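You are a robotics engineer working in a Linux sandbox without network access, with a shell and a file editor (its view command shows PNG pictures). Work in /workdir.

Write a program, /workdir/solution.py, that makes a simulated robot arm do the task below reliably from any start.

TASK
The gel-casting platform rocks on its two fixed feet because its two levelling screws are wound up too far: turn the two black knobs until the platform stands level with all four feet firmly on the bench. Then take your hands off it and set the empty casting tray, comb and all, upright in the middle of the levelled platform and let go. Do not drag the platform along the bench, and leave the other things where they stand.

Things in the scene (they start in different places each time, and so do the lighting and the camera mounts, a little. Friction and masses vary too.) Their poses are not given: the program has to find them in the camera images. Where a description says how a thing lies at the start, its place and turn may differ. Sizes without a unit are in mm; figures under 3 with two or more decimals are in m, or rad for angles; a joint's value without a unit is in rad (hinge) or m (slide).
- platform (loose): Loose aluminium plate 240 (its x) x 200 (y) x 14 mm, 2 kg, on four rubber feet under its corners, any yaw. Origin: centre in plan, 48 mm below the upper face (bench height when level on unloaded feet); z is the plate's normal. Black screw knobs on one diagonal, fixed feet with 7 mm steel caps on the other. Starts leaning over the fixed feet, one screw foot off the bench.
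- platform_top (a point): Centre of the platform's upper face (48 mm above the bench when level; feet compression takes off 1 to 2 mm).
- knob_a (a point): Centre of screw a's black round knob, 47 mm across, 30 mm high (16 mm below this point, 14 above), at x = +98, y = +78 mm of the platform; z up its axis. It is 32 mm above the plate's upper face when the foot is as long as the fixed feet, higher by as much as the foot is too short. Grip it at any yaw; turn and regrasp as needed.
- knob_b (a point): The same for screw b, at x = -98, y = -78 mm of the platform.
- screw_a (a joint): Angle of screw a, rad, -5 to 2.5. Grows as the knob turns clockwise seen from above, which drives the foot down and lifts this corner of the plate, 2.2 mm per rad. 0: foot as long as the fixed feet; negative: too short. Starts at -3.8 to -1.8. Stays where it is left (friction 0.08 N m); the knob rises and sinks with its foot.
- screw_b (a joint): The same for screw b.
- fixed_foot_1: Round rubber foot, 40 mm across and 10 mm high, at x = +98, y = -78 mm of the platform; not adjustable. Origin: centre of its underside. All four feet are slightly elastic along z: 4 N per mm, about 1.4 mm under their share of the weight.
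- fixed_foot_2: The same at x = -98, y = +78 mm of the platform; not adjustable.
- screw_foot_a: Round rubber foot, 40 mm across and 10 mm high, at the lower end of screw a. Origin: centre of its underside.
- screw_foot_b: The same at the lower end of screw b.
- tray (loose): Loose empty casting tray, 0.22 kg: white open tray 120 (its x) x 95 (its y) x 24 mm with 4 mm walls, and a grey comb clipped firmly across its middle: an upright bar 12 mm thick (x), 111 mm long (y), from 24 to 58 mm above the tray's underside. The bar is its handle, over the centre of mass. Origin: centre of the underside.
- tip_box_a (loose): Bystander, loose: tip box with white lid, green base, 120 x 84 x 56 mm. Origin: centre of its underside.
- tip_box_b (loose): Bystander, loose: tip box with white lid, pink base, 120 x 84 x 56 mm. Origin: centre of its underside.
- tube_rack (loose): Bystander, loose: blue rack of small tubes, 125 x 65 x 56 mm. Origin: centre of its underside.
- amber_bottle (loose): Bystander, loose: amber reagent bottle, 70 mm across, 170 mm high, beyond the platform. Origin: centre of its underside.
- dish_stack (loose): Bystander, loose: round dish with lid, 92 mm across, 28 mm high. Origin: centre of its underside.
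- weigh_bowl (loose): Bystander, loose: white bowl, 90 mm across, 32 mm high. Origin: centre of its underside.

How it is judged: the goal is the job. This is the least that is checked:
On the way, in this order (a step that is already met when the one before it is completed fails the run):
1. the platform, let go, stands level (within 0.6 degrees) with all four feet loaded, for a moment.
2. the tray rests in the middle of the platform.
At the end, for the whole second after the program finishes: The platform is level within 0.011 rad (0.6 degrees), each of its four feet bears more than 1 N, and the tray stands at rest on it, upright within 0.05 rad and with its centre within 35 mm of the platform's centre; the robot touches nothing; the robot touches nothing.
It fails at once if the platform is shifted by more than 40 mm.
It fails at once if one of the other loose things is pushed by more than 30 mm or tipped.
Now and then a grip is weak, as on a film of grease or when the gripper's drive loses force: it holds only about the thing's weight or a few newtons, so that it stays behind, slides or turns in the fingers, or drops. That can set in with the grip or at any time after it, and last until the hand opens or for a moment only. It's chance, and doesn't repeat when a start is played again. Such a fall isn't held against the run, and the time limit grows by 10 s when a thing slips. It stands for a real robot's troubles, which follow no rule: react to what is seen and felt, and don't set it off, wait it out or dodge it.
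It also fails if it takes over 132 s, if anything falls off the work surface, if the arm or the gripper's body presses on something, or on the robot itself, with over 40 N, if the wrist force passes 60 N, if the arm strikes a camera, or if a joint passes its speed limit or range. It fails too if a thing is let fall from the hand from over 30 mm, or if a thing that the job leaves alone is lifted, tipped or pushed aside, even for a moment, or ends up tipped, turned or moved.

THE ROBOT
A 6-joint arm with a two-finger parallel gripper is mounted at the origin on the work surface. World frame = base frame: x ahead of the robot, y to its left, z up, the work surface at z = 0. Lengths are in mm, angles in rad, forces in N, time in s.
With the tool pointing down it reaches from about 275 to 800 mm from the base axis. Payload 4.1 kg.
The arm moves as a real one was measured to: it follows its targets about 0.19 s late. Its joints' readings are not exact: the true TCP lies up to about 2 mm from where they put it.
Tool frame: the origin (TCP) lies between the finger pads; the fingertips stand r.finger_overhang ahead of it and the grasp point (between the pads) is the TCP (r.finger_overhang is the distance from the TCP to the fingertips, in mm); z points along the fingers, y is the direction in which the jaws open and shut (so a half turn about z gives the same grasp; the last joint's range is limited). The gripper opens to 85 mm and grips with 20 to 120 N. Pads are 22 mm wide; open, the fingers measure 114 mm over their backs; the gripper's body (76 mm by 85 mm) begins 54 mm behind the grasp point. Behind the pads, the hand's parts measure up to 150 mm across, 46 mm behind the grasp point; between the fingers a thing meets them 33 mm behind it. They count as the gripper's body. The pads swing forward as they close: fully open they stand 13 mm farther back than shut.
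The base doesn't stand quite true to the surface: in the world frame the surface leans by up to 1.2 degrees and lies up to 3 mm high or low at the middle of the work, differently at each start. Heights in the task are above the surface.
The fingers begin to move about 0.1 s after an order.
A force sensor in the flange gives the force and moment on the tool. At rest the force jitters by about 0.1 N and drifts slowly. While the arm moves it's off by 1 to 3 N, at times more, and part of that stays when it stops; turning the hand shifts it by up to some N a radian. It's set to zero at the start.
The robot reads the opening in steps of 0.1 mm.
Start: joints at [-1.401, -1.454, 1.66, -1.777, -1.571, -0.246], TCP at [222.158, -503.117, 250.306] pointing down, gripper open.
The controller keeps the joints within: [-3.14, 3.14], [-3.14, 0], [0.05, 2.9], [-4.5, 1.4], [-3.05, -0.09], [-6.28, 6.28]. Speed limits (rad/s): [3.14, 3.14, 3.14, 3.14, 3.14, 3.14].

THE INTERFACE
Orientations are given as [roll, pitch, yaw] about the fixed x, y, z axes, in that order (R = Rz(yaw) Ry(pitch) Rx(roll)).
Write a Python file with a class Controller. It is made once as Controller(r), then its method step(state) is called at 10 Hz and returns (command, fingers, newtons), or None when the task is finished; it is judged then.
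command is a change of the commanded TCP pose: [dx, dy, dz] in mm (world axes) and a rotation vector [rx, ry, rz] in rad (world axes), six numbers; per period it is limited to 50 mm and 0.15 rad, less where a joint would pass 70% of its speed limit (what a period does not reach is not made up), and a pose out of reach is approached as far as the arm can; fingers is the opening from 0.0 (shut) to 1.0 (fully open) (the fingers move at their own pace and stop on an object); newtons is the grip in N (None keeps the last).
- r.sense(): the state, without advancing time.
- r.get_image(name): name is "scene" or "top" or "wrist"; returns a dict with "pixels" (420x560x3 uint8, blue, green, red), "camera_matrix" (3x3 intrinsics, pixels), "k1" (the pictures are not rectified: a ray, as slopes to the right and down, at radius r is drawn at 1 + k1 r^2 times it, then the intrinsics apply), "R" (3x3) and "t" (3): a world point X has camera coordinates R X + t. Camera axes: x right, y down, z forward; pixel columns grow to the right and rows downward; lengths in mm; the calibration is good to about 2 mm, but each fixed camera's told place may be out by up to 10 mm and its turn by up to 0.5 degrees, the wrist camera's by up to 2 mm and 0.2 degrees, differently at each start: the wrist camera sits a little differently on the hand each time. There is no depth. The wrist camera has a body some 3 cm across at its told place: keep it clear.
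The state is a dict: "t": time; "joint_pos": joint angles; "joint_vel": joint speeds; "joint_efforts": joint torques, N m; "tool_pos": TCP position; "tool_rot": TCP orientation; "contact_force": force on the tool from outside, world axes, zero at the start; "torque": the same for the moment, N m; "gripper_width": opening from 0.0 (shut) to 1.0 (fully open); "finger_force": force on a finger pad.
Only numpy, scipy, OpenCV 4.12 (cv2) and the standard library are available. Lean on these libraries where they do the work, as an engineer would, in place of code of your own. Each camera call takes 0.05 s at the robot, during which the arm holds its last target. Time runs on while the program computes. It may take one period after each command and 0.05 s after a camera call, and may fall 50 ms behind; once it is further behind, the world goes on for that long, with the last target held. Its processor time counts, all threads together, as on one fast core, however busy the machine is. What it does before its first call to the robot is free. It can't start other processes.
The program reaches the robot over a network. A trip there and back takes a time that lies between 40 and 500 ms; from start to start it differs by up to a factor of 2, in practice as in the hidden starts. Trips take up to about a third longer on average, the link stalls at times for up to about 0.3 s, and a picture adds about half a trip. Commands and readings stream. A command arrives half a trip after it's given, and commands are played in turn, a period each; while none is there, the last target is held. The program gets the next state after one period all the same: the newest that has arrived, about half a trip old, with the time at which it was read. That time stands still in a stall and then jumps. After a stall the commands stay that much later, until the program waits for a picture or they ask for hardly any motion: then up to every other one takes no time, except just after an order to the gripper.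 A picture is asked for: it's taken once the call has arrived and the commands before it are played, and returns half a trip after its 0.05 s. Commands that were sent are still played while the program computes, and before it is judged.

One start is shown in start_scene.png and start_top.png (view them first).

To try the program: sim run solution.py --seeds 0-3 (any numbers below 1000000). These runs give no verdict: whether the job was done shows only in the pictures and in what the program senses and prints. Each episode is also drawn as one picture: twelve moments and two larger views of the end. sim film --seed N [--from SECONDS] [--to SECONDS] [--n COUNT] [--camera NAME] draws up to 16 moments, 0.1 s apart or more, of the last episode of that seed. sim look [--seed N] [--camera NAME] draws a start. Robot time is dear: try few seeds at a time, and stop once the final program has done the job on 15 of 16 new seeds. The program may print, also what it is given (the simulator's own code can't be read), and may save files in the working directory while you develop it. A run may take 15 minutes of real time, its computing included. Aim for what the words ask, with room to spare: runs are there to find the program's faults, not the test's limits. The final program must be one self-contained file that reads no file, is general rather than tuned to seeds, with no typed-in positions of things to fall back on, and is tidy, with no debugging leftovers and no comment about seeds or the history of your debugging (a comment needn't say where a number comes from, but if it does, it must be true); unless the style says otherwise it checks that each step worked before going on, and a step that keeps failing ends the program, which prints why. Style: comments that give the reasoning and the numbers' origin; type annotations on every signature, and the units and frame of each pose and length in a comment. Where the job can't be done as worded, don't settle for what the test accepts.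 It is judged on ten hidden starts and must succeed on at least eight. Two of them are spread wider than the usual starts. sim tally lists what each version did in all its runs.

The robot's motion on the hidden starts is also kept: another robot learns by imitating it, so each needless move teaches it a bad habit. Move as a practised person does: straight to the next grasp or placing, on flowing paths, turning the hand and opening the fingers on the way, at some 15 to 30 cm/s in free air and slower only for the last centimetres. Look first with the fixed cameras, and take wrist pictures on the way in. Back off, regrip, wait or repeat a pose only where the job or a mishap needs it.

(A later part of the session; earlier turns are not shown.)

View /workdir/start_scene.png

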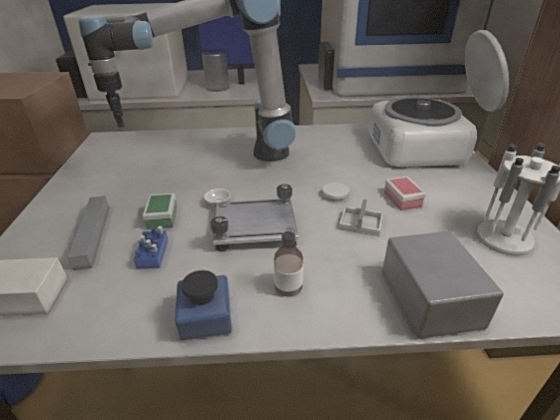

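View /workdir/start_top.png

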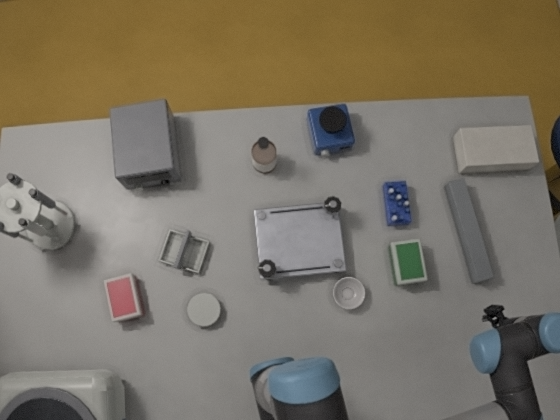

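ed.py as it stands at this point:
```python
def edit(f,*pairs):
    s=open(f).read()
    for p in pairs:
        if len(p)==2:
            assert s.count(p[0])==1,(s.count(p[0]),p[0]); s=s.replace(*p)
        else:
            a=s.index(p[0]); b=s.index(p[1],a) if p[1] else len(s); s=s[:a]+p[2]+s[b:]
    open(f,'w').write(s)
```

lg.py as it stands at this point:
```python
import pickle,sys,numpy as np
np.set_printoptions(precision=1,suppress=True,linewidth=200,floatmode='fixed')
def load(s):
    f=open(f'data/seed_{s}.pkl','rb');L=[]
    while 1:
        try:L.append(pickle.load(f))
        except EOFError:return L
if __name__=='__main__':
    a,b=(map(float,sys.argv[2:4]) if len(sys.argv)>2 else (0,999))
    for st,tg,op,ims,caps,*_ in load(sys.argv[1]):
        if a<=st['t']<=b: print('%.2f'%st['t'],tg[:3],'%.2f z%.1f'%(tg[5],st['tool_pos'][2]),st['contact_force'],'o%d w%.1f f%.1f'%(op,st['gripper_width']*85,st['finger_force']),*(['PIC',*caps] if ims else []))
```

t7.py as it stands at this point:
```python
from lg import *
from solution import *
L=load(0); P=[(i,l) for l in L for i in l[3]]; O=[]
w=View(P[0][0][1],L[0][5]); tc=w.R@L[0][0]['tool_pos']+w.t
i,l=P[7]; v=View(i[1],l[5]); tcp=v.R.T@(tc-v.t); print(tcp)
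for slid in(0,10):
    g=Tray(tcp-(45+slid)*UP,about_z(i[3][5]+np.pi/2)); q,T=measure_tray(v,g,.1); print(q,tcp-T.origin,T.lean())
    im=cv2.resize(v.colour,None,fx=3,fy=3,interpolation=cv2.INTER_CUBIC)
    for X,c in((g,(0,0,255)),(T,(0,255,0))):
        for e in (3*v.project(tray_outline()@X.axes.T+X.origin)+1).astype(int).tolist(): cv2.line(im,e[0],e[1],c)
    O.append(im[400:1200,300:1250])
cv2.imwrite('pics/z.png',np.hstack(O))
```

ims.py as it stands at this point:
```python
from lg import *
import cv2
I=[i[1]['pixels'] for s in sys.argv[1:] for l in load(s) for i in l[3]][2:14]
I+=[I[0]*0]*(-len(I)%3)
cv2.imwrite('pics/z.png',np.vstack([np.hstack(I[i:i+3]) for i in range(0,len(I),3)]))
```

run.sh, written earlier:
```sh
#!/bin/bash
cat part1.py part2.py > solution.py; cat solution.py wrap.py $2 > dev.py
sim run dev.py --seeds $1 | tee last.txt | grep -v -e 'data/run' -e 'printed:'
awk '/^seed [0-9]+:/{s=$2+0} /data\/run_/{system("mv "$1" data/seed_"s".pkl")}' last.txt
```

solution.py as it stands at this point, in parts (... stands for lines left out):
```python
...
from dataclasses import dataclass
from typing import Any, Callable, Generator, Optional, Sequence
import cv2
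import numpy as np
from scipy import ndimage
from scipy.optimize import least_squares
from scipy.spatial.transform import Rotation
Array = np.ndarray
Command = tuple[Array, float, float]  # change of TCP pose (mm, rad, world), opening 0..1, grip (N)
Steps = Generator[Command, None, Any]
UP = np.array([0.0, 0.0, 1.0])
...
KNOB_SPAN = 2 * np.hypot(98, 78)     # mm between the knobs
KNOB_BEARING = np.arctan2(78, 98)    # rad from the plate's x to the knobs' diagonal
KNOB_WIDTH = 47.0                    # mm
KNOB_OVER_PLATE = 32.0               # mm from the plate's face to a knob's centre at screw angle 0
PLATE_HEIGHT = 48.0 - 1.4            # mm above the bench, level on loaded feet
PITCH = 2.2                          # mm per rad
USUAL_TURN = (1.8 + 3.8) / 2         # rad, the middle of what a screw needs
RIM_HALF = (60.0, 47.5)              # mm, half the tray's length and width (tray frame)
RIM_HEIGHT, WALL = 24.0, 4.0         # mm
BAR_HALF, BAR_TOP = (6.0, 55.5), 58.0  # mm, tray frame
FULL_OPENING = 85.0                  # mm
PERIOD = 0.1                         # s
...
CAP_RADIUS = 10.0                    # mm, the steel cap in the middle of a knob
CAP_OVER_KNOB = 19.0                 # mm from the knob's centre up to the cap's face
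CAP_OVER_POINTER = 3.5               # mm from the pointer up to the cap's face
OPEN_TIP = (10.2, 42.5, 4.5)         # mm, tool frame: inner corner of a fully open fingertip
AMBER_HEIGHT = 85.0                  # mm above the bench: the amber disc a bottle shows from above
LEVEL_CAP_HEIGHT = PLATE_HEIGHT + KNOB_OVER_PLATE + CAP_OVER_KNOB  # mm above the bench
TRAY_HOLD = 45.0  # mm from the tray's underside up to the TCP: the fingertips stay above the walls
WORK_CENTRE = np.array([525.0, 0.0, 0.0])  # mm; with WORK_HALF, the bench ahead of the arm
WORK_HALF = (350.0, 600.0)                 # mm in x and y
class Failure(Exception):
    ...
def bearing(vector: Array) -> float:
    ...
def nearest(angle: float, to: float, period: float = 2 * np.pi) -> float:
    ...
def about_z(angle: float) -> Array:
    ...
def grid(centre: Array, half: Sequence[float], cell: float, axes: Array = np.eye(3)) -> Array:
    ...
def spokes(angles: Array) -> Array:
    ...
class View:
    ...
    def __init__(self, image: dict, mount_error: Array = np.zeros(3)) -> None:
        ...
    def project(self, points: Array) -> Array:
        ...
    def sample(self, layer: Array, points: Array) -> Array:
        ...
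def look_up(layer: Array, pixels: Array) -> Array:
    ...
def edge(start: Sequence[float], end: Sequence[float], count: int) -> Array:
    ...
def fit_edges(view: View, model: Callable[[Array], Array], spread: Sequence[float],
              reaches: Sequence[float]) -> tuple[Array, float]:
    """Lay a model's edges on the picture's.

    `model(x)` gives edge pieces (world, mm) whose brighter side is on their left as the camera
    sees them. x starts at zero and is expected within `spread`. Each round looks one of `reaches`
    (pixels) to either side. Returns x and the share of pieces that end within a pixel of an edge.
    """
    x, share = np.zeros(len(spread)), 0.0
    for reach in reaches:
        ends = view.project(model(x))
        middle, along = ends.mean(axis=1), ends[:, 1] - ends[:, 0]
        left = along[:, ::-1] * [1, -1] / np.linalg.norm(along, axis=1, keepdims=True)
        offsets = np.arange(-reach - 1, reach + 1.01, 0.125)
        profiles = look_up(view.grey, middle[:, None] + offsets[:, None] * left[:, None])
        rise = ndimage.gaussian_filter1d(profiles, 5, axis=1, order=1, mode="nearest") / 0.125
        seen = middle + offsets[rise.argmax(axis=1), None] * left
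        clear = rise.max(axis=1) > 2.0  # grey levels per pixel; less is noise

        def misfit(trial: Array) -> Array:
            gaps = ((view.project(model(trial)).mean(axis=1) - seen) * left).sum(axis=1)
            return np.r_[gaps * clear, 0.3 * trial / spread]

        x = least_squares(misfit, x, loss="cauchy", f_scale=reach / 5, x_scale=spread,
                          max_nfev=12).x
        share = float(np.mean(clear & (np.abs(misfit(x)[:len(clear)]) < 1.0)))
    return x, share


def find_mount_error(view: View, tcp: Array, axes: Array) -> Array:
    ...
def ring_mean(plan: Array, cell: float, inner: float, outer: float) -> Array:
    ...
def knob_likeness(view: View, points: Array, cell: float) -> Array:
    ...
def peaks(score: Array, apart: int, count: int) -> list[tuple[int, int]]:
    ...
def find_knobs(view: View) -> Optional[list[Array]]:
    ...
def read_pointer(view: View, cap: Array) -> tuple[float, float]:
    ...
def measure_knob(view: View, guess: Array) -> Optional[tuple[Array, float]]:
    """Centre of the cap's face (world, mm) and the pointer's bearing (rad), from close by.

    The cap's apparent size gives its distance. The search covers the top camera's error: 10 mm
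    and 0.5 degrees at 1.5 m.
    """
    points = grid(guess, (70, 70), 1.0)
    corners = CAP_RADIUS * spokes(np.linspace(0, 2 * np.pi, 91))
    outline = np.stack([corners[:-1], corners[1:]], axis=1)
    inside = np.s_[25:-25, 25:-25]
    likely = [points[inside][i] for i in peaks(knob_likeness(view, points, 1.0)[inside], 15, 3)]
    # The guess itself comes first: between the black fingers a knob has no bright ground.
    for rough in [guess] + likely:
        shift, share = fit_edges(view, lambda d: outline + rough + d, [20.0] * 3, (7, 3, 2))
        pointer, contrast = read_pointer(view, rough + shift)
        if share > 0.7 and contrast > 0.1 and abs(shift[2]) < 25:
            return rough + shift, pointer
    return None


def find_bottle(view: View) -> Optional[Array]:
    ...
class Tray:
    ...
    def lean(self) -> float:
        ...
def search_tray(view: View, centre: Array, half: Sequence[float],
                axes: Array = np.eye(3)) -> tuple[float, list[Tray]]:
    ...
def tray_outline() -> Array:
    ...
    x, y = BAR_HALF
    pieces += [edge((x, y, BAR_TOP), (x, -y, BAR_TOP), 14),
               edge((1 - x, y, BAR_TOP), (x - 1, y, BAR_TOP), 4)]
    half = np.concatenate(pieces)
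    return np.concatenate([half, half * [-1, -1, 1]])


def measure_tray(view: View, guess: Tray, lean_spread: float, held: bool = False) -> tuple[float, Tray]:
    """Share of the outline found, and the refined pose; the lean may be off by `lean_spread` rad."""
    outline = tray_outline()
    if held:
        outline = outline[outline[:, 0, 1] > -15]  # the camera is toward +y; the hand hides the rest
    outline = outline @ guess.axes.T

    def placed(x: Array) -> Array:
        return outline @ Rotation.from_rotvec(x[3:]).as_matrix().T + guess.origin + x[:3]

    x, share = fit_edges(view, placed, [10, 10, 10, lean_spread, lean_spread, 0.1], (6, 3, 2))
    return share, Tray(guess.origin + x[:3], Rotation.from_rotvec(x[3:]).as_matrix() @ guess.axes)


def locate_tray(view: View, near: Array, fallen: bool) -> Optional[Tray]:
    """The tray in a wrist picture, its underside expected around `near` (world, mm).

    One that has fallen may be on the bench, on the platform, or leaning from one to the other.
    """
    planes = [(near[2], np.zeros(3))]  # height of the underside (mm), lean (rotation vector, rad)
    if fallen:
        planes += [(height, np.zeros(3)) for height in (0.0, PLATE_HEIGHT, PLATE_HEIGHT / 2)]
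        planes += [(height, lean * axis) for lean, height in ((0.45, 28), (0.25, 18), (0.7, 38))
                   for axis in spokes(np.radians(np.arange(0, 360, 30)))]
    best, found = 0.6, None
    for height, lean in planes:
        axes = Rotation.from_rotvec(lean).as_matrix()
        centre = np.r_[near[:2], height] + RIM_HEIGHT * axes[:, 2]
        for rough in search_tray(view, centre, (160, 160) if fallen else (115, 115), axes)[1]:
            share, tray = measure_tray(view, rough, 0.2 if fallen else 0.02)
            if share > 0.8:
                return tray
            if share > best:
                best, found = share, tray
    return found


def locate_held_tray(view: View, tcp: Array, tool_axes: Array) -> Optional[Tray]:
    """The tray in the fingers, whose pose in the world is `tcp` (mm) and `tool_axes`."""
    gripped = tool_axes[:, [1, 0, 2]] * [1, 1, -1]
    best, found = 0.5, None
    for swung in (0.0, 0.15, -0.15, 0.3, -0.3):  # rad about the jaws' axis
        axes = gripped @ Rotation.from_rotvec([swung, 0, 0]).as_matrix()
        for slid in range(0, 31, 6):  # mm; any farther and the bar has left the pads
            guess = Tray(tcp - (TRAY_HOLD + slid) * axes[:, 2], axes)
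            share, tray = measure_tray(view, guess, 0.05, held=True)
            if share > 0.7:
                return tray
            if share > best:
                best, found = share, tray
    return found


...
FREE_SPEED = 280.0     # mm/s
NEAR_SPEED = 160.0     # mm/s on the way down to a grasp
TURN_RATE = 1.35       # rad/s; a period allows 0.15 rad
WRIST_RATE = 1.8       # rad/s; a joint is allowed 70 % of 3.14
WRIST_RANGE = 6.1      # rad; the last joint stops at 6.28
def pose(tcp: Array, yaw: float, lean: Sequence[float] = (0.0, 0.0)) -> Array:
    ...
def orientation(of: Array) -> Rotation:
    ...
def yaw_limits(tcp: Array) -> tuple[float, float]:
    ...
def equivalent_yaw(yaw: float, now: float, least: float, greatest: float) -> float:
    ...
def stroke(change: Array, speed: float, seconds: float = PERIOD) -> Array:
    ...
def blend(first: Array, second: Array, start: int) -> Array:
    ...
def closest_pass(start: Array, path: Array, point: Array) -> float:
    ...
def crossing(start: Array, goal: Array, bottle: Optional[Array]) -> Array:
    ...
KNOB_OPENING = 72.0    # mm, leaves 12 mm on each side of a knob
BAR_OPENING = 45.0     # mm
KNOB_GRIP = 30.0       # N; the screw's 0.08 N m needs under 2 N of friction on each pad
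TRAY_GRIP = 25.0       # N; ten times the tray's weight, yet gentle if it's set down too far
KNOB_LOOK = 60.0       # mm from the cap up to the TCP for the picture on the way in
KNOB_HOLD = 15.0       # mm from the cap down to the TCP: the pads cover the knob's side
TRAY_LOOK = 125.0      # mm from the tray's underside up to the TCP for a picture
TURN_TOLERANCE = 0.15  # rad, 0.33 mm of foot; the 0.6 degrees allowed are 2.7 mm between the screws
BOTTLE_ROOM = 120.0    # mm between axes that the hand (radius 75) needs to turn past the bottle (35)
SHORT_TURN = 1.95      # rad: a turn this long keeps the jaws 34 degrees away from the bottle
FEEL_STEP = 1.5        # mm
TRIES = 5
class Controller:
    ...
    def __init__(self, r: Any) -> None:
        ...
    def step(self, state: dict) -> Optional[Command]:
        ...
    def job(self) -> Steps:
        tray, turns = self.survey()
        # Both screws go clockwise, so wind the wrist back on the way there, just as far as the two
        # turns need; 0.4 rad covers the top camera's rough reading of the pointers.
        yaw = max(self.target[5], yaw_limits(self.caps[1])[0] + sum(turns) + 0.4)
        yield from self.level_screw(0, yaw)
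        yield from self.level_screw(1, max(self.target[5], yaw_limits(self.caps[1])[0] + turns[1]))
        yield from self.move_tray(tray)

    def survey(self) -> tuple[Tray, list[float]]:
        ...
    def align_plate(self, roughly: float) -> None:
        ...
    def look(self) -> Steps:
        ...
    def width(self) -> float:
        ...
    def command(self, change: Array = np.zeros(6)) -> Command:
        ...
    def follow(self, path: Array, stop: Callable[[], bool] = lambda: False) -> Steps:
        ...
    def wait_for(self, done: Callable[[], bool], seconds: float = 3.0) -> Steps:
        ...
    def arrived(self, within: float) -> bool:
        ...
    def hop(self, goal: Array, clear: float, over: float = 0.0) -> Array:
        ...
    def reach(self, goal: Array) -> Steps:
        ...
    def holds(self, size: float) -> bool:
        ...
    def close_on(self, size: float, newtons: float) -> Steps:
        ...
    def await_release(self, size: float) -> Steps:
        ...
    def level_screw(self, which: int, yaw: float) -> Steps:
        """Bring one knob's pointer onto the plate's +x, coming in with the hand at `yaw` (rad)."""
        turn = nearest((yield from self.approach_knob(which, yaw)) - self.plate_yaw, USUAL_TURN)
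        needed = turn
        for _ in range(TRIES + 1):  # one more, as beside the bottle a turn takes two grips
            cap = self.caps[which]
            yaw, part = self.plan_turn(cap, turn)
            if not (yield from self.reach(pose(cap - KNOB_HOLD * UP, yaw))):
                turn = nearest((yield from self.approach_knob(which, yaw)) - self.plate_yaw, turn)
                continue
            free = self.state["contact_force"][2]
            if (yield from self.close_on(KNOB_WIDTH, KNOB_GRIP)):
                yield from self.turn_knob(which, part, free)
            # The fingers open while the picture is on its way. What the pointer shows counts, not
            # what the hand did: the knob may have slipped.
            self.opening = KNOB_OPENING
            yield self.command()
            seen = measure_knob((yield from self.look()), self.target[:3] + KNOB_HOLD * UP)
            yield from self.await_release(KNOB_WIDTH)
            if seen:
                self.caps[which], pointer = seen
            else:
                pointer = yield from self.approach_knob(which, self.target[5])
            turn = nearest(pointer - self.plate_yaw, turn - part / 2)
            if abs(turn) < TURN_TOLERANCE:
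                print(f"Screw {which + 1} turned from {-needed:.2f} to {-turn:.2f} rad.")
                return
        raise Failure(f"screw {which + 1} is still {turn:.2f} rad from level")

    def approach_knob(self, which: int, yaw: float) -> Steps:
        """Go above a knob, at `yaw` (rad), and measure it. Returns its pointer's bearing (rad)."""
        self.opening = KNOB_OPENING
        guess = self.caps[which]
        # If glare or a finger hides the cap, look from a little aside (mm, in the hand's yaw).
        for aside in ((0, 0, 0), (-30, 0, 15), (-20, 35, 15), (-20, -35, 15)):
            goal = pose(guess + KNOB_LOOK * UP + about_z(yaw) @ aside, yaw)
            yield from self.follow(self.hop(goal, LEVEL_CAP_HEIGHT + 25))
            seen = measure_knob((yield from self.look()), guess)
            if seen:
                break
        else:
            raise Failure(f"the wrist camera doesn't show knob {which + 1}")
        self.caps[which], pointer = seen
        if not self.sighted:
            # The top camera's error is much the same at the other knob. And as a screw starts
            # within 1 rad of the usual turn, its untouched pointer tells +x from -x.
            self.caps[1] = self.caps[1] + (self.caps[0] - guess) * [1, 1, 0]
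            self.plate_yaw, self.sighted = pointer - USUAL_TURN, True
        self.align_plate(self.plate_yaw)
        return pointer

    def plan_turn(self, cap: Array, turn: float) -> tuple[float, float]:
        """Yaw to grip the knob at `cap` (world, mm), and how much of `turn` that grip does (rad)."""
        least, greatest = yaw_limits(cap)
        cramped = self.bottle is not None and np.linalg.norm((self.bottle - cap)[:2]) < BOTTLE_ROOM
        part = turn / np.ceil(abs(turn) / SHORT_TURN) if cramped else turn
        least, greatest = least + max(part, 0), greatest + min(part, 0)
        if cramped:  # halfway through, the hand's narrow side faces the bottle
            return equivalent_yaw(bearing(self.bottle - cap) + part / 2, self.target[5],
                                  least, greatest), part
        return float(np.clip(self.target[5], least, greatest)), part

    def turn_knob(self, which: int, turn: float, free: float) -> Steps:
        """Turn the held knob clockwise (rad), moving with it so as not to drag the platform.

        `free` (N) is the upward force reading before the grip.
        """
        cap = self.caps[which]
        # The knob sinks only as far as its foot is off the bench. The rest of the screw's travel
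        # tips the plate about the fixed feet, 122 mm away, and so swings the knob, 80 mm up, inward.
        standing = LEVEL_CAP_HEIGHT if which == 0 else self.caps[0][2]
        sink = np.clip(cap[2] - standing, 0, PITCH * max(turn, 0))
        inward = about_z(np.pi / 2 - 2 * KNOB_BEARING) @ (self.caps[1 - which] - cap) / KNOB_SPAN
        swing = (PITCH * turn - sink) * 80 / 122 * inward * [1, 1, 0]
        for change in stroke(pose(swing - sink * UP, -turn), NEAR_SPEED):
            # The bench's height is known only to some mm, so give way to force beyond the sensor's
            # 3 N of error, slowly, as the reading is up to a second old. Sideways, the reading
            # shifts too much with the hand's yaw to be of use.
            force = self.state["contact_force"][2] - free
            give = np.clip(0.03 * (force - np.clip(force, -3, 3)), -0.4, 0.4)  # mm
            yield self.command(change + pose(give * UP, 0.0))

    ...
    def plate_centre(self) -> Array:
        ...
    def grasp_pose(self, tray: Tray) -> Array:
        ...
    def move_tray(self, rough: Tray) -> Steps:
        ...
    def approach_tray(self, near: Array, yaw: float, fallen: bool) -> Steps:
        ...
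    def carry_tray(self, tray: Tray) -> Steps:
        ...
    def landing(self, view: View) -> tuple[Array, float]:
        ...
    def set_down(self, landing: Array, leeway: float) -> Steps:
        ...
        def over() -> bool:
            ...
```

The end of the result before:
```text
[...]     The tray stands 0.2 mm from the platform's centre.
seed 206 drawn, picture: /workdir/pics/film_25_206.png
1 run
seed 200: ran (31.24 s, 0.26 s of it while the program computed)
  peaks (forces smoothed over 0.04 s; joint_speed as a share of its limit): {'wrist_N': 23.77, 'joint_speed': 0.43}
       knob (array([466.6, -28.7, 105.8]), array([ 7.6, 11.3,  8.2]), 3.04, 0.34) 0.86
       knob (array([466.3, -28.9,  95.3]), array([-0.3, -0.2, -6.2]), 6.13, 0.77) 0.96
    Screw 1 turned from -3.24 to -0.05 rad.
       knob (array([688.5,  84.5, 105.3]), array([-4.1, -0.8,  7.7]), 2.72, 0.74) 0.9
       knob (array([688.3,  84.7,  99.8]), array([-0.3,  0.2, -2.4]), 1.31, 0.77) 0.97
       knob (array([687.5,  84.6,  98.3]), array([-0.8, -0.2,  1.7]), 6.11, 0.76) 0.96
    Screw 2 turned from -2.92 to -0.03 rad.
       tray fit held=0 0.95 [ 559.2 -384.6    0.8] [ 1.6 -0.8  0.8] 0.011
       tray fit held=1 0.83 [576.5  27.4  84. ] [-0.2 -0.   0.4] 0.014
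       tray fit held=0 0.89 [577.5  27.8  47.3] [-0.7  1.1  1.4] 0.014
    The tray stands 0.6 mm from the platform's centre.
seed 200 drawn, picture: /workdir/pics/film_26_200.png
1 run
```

```bash
cd /workdir; python3 - <<'E'
from ed import edit
edit('part1.py',
("x starts at zero and is expected within `spread`.","x starts at zero and is kept within `spread`."),
("0.3 * trial / spread]","trial / spread]"),
("x_scale=spread,\n                          max_nfev=12).x","x_scale=spread,\n                          bounds=(np.negative(spread), spread), max_nfev=12).x"),
("[2.0] * 3","[5.0] * 3"),
("[20.0] * 3","[40.0] * 3"),
("def measure_tray(",None,'''def measure_tray(view: View, guess: Tray, spread: Sequence[float],
                 held: bool = False) -> tuple[float, Tray]:
    """Share of the outline found, and the refined pose.

    `spread` limits the shift (mm) along and the turn (rad) about the guess's own three axes.
    """
    outline = tray_outline()
    if held:
        outline = outline[outline[:, 0, 1] > -15]  # the camera is toward +y; the hand hides the rest

    def moved(x: Array) -> Tray:
        return Tray(guess.origin + guess.axes @ x[:3], guess.axes @ cv2.Rodrigues(x[3:])[0])

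    def placed(x: Array) -> Array:
        tray = moved(x)
        return outline @ tray.axes.T + tray.origin

    x, share = fit_edges(view, placed, spread, (6, 3, 2))
    return share, moved(x)
'''))
edit('part2.py',
("            share, tray = measure_tray(view, rough, 0.2 if fallen else 0.02)\n            if share > 0.8:","            share, tray = measure_tray(view, rough, (30, 30, 30, tip, tip, 0.3))\n            if share > 0.75:"),
("    best, found = 0.6, None\n","    tip = 0.5 if fallen else 0.05  # rad that it may lean from the plane it's sought in\n    best, found = 0.6, None\n"),
("            share, tray = measure_tray(view, guess, 0.05, held=True)\n            if share > 0.7:","            # The pads leave it free only in their own plane.\n            share, tray = measure_tray(view, guess, (1.0, 15, 15, 0.15, 0.012, 0.012), held=True)\n            if share > 0.65:"))
E
cat part1.py part2.py > solution.py; cat > t7.py <<'E'
from lg import *
from solution import *
import time,solution
for s in sys.argv[1:]:
    L=load(s); P=[(i,l) for l in L for i in l[3]]
    w=View(P[0][0][1],L[0][5]); tc=w.R@L[0][0]['tool_pos']+w.t; A=Rotation.from_euler('xyz',L[0][0]['tool_rot']).as_matrix(); ta=w.R@A
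    i,l=P[-2]; v=View(i[1],l[5]); tcp=v.R.T@(tc-v.t); ax=v.R.T@ta; g=ax[:,[1,0,2]]*[1,1,-1]
    o=[]
    for slid in(-18,-12,-8,-4,0,4,8,12,18):
        q,T=measure_tray(v,Tray(tcp-(45+slid)*UP,g),(1.0, 15, 15, 0.15, 0.012, 0.012),True); o.append('%.2f/%4.1f'%(q,(tcp-T.origin)[2]))
    t=time.time(); T=locate_held_tray(v,tcp,ax)
    print(s,*o,'%.2f'%(time.time()-t),(find_mount_error(View(P[0][0][1]),L[0][0]['tool_pos'],A)-L[0][5]))
E
python3 t7.py 0 1 2 3 4 5 200 206
```

```bash
cd /workdir; sim film --seed 206 --from 11 --to 21 --n 16 --camera scene
```

```text
0 0.30/25.6 0.53/38.1 0.75/44.8 0.71/44.8 0.75/44.9 0.75/44.9 0.70/44.8 0.67/46.5 0.41/58.4 0.01 [-0.0  0.0  0.0]
1 0.18/26.6 0.82/44.6 0.83/44.6 0.84/44.6 0.83/44.6 0.84/44.6 0.85/44.6 0.86/44.6 0.40/57.6 0.01 [ 0.0 -0.0  0.0]
2 0.28/27.8 0.53/30.1 0.60/42.4 0.79/44.8 0.79/44.8 0.78/44.8 0.78/44.8 0.78/44.8 0.46/62.4 0.01 [ 0.0  0.0 -0.0]
3 0.37/26.5 0.43/31.5 0.72/44.6 0.72/44.6 0.72/44.6 0.74/44.6 0.74/44.6 0.74/44.6 0.43/61.5 0.02 [-0.0  0.0  0.0]
4 0.33/34.6 0.56/35.2 0.43/39.4 0.70/45.0 0.69/47.3 0.69/45.0 0.71/47.3 0.67/47.1 0.43/58.4 0.01 [-0.0  0.0  0.0]
5 0.46/28.0 0.49/31.6 0.84/44.8 0.84/44.9 0.83/44.8 0.85/44.9 0.74/47.8 0.84/44.8 0.40/61.1 0.01 [-0.0  0.0  0.0]
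200 0.31/30.4 0.48/33.5 0.82/44.5 0.82/44.5 0.82/44.6 0.82/44.6 0.82/44.6 0.82/44.5 0.44/61.6 0.01 [-0.0  0.0 -0.0]
206 0.39/28.2 0.44/34.3 0.68/44.6 0.68/44.5 0.69/44.6 0.68/44.6 0.68/44.5 0.60/45.7 0.43/58.7 0.01 [-0.0  0.0 -0.0]
```

```text
picture: /workdir/pics/part_0_206.png
```

View /workdir/pics/part_0_206.png

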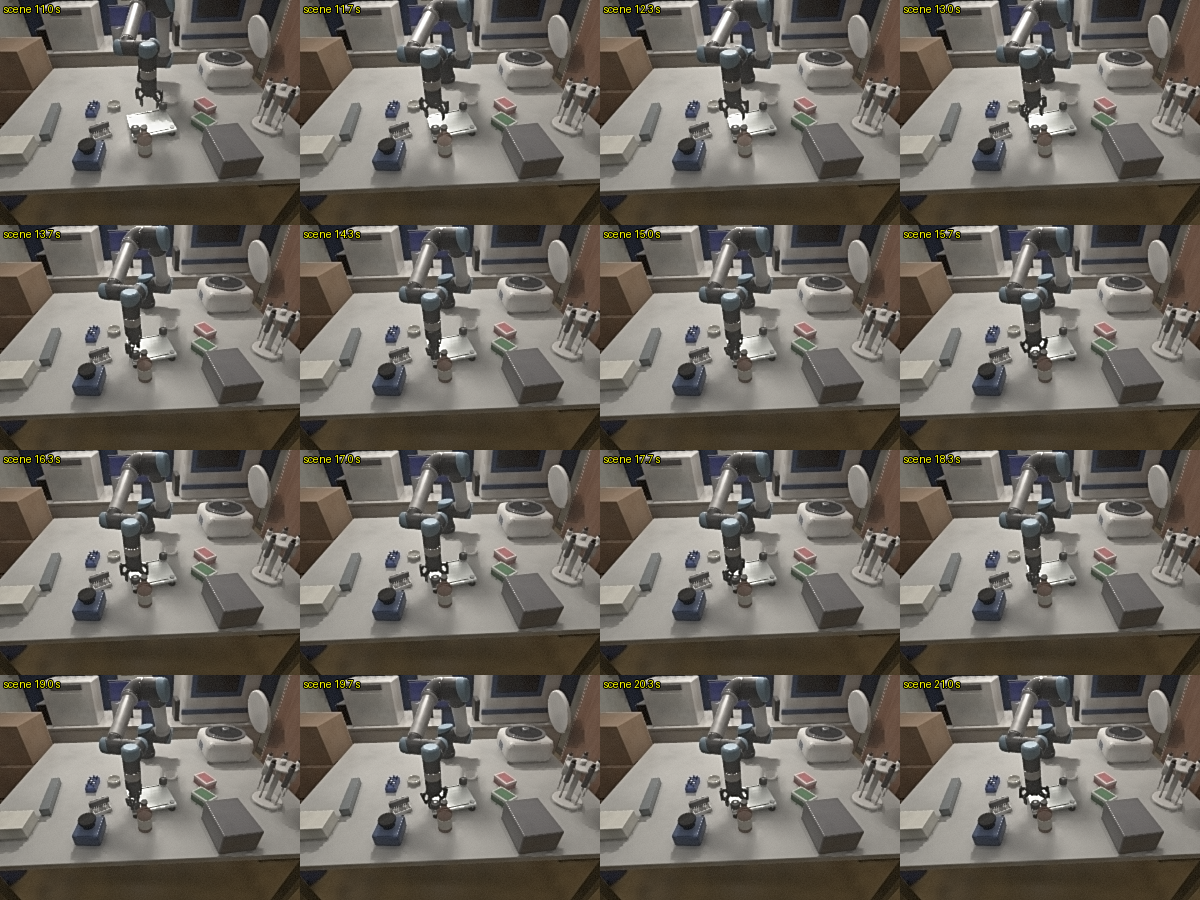

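```bash
cd /workdir; python3 - <<'E'
from ed import edit
edit('part2.py',
("        yield from self.level_screw(0, yaw)","        yield from self.move_tray",'''        for which, turn in enumerate(turns):
            yield from self.level_screw(which, self.plan_turn(which, turn, yaw)[0])
            yaw = self.target[5]
'''),
("            cap = self.caps[which]\n            yaw, part = self.plan_turn(cap, turn)\n            if not (yield from self.reach(pose(cap - ","            yaw, part = self.plan_turn(which, turn, self.target[5])\n            if not (yield from self.reach(pose(self.caps[which] - "),
("    def plan_turn(","        least, greatest = yaw_limits(cap)",'''    def plan_turn(self, which: int, turn: float, yaw: float) -> tuple[float, float]:
        """The yaw nearest `yaw` at which to grip a knob, and how much of `turn` that does (rad)."""
        cap = self.caps[which]
'''),
("            return equivalent_yaw(bearing(self.bottle","    def turn_knob",'''            return equivalent_yaw(bearing(self.bottle - cap) + part / 2, yaw, least, greatest), part
        return float(np.clip(yaw, least, greatest)), part

'''),
("            # The top camera's error is much","            self.plate_yaw, self.sighted",'''            # The top camera's error is much the same for the other things near by.
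            error = (self.caps[0] - guess) * [1, 1, 0]
            self.caps[1] = self.caps[1] + error
            self.bottle = None if self.bottle is None else self.bottle + error
            # A screw starts within 1 rad of the usual turn, so its pointer tells +x from -x.
'''))
E
cat > inj.py <<'E'

_D=Controller
class Controller(_D):
    # test only: loosen the fingers mid-turn once, and drop the tray once at DIST from the plate centre
    n=0; k=0; d=0
    def step(s,st):
        c=super().step(st)
        if c is None: return c
        if s.opening>0:
            s.k=2 if s.k else 0; s.d=2 if s.d else 0
        elif s.grip==KNOB_GRIP and s.k<2:
            s.n+=abs(c[0][5])>.05
            if s.n>6: s.k=1; return c[0],49/85,c[2]
        elif s.grip==TRAY_GRIP and s.d<2:
            if s.d or (s.holds(12) and np.linalg.norm((s.target[:3]-s.plate_centre())[:2])<DIST): s.d=1; s.m=getattr(s,'m',0)+1; return c[0],(25/85 if s.m<4 else 0),c[2]
        return c
E
(cat inj.py; echo DIST=90) > i1.py; ./run.sh 6-8 i1.py | grep -v 'knob ('
```

```text
seed 6: ran (35.75 s, 0.39 s of it while the program computed)
  peaks (forces smoothed over 0.04 s; joint_speed as a share of its limit): {'wrist_N': 16.96, 'joint_speed': 0.42}
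    Screw 1 turned from -3.25 to -0.05 rad.
    Screw 2 turned from -1.88 to -0.04 rad.
       tray fit held=0 0.95 [532.3 260.7   2.3] [ 0.6 -0.8  2.3] 0.019
       tray fit held=0 0.69 [555.4  29.1  47.1] [-0.7 -0.4  0.5] 0.02
       tray fit held=0 0.86 [563.6  31.   47. ] [ 0.2 -0.1  0.4] 0.02
    The tray isn't in place; taking it again.
       tray fit held=1 0.72 [545.8 -12.1  84.8] [-0.9  0.2  0.5] 0.029
       tray fit held=0 0.82 [547.6 -12.5  47.2] [0.8 0.1 1.2] 0.024
    The tray stands 0.8 mm from the platform's centre.
seed 7: ran (38.13 s, 0.37 s of it while the program computed)
  peaks (forces smoothed over 0.04 s; joint_speed as a share of its limit): {'wrist_N': 11.2, 'joint_speed': 0.42}
    Screw 1 turned from -3.08 to -0.03 rad.
    Screw 2 turned from -3.79 to -0.06 rad.
       tray fit held=0 0.91 [347.  341.2   3.7] [0.9 0.8 3.7] 0.014
       tray fit held=0 0.86 [508.3  72.5  46.5] [ 2.   0.2 -0.1] 0.021
    The tray isn't in place; taking it again.
       tray fit held=1 0.87 [552.5   4.1  86.1] [-0.2  0.7  0.4] 0.001
       tray fit held=0 0.90 [553.3   3.2  46.3] [ 0.3  0.2 -1.3] 0.012
    The tray stands 0.4 mm from the platform's centre.
seed 8: stopped at 68.63 s: the force at the wrist passed 60 N (68.63 s, 28.53 s of it while the program computed)
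  peaks (forces smoothed over 0.04 s; joint_speed as a share of its limit): {'wrist_N': 61.32, 'joint_speed': 0.41}
    Screw 1 turned from -2.88 to -0.02 rad.
    Screw 2 turned from -2.36 to -0.04 rad.
       tray fit held=0 0.53 [ 442.8 -390.2   -3.8] [-0.4 -1.2 -3.8] 0.061
       tray fit held=0 0.59 [ 439.3 -369.1    0. ] [-1.5 -2.5  0. ] 0.018
       tray fit held=0 0.59 [ 439.3 -369.1    0. ] [-1.5 -2.5  0. ] 0.018
       tray fit held=0 0.59 [ 436.2 -386.8   19. ] [ 0.8  1.  -4.3] 0.061
       tray fit held=0 0.55 [ 439.2 -378.7   23.4] [ -2.2  -1.4 -11.6] 0.399
       tray fit held=0 0.60 [ 428.8 -381.9   14.1] [  1.    1.3 -16.6] 0.369
       tray fit held=0 0.51 [ 436.3 -379.3   14.2] [-2.6  1.1 -6.7] 0.271
       tray fit held=0 0.52 [ 446.9 -383.2   13.3] [ 0.5  3.2 -0.8] 0.147
       tray fit held=0 0.52 [ 454.6 -392.7    3.2] [ -2.7  -0.1 -10.8] 0.035
       tray fit held=0 0.61 [ 445.7 -388.5   17.5] [-1.5 -1.4 -5.8] 0.079
       tray fit held=0 0.61 [ 437.9 -385.6    7.4] [  0.3  -3.4 -16.8] 0.317
       tray fit held=0 0.51 [ 447.7 -379.9   15.4] [-0.3  5.6 -9.4] 0.149
       tray fit held=0 0.57 [ 446.5 -382.8   15.6] [-2.4 -0.8 -2.4] 0.199
       tray fit held=0 0.53 [ 446.3 -382.9   15.5] [0.4 0.6 0. ] 0.198
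       tray fit held=0 0.70 [ 438.1 -386.2    2.8] [ -1.6  -3.7 -12.7] 0.227
       tray fit held=0 0.59 [ 433.7 -394.2    3.1] [ -1.   -3.1 -12.5] 0.242
       tray fit held=0 0.57 [ 444.2 -387.    16.3] [-0.7  4.5 -1.8] 0.142
       tray fit held=0 0.51 [ 440.5 -393.8   15.7] [-0.1  6.4 -4.8] 0.146
    The tray isn't in place; taking it again.
       tray fit held=0 0.53 [536.9  -5.4  43.5] [2.7 5.8 2.1] 0.398
       tray fit held=0 0.51 [551.3  16.4  23.6] [ 1.4 -0.   0.3] 0.101
       tray fit held=0 0.55 [518.   -7.3  17.2] [  0.5  -3.2 -10.1] 0.411
       tray fit held=0 0.51 [ 6.795e+02 -5.000e-01 -8.580e+01] [ 20.6  -5.9 -31.5] 0.699
       tray fit held=0 0.58 [534.3  -5.3  -4.1] [-1.4 -4.4 -6.3] 0.308
       tray fit held=0 0.51 [529.  -20.7  -4.9] [-0.8 -6.6 -3. ] 0.292
       tray fit held=0 0.68 [536.1   1.3   7.5] [ -3.6  -3.5 -12.6] 0.455
       tray fit held=0 0.64 [534.5  -2.8  40.7] [ 0.7  4.7 -1. ] 0.392
       tray fit held=0 0.52 [528.9 -21.   -5.7] [-4.   1.  -5.8] 0.284
       tray fit held=0 0.57 [521.2  10.3  25.7] [-0.3  2.6  7.5] 0.382
       tray fit held=0 0.51 [545.7   6.5  24.3] [-2.   4.5 12.6] 0.399
       tray fit held=0 0.52 [538.8   6.6  64.4] [2.9 3.5 4.3] 0.592
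       tray fit held=0 0.53 [523.    4.8  58.4] [-3.8 -2.1 -9.3] 0.708
       tray fit held=0 0.59 [539.5  11.   73.8] [ -0.9   7.  -10.4] 0.485
    The tray isn't in place; taking it again.
seed 6 drawn, picture: /workdir/pics/film_29_6.png
seed 7 drawn, picture: /workdir/pics/film_29_7.png
seed 8 drawn, picture: /workdir/pics/film_29_8.png
3 run
```

```bash
cd /workdir; sed -i 's/\[2:14\]/[-12:]/' ims.py; python3 ims.py 8; python3 lg.py 8 | grep PIC | cut -c1-90
```

View /workdir/pics/z.png

```text
0.00 [ 224.1 -499.1  249.6] -1.15 z250.3 [0.0 0.0 0.0] o72 w84.9 f0.0 PIC [465.0   8.0  97
3.59 [465.6   9.1 155.4] -0.34 z181.3 [ 3.7 -1.2  1.0] o72 w72.0 f0.0 PIC [468.8  14.3 105
8.48 [468.4  14.6  83.7] -3.23 z84.5 [-6.5 14.4  1.8] o72 w49.0 f2.5 PIC [466.5  16.1  97.
11.01 [467.0  16.7  86.6] -3.70 z82.5 [ 1.4 13.3  0.7] o72 w45.8 f35.1 PIC [466.0  17.7  9
13.18 [668.5 167.0 155.0] -3.65 z158.4 [ 3.8 11.7 -0.9] o72 w72.0 f0.0 PIC [466.0  17.7  9
17.51 [664.8 167.3  83.2] -6.02 z79.8 [12.1  2.5 -3.3] o85 w45.9 f31.8 PIC [466.0  17.7  9
21.08 [ 428.0 -394.2  128.3] -5.18 z137.6 [ 9.5  6.8 -0.1] o85 w84.9 f0.0 PIC [466.0  17.7
22.32 [ 408.9 -435.5  184.4] -5.18 z132.7 [11.4  7.0 -1.5] o45 w84.9 f0.0 PIC [466.0  17.7
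33.06 [ 430.9 -382.7  138.5] -5.20 z127.6 [11.4  5.3 -1.5] o45 w84.9 f0.0 PIC [466.0  17.7
43.63 [562.1  76.0 171.6] -5.20 z123.9 [ 9.9  6.3 -0.0] o85 w2.5 f0.0 PIC [466.0  17.7  98
49.43 [535.9  33.9 232.7] -5.20 z178.2 [11.3  8.0 -1.8] o85 w84.9 f0.0 PIC [466.0  17.7  9
55.31 [493.8  67.0 251.6] -5.20 z233.9 [10.8  5.7  0.1] o85 w84.9 f0.0 PIC [466.0  17.7  9
61.57 [597.5  10.8 250.7] -5.20 z252.1 [ 9.4  6.4 -1.1] o45 w84.9 f0.0 PIC [466.0  17.7  9
```

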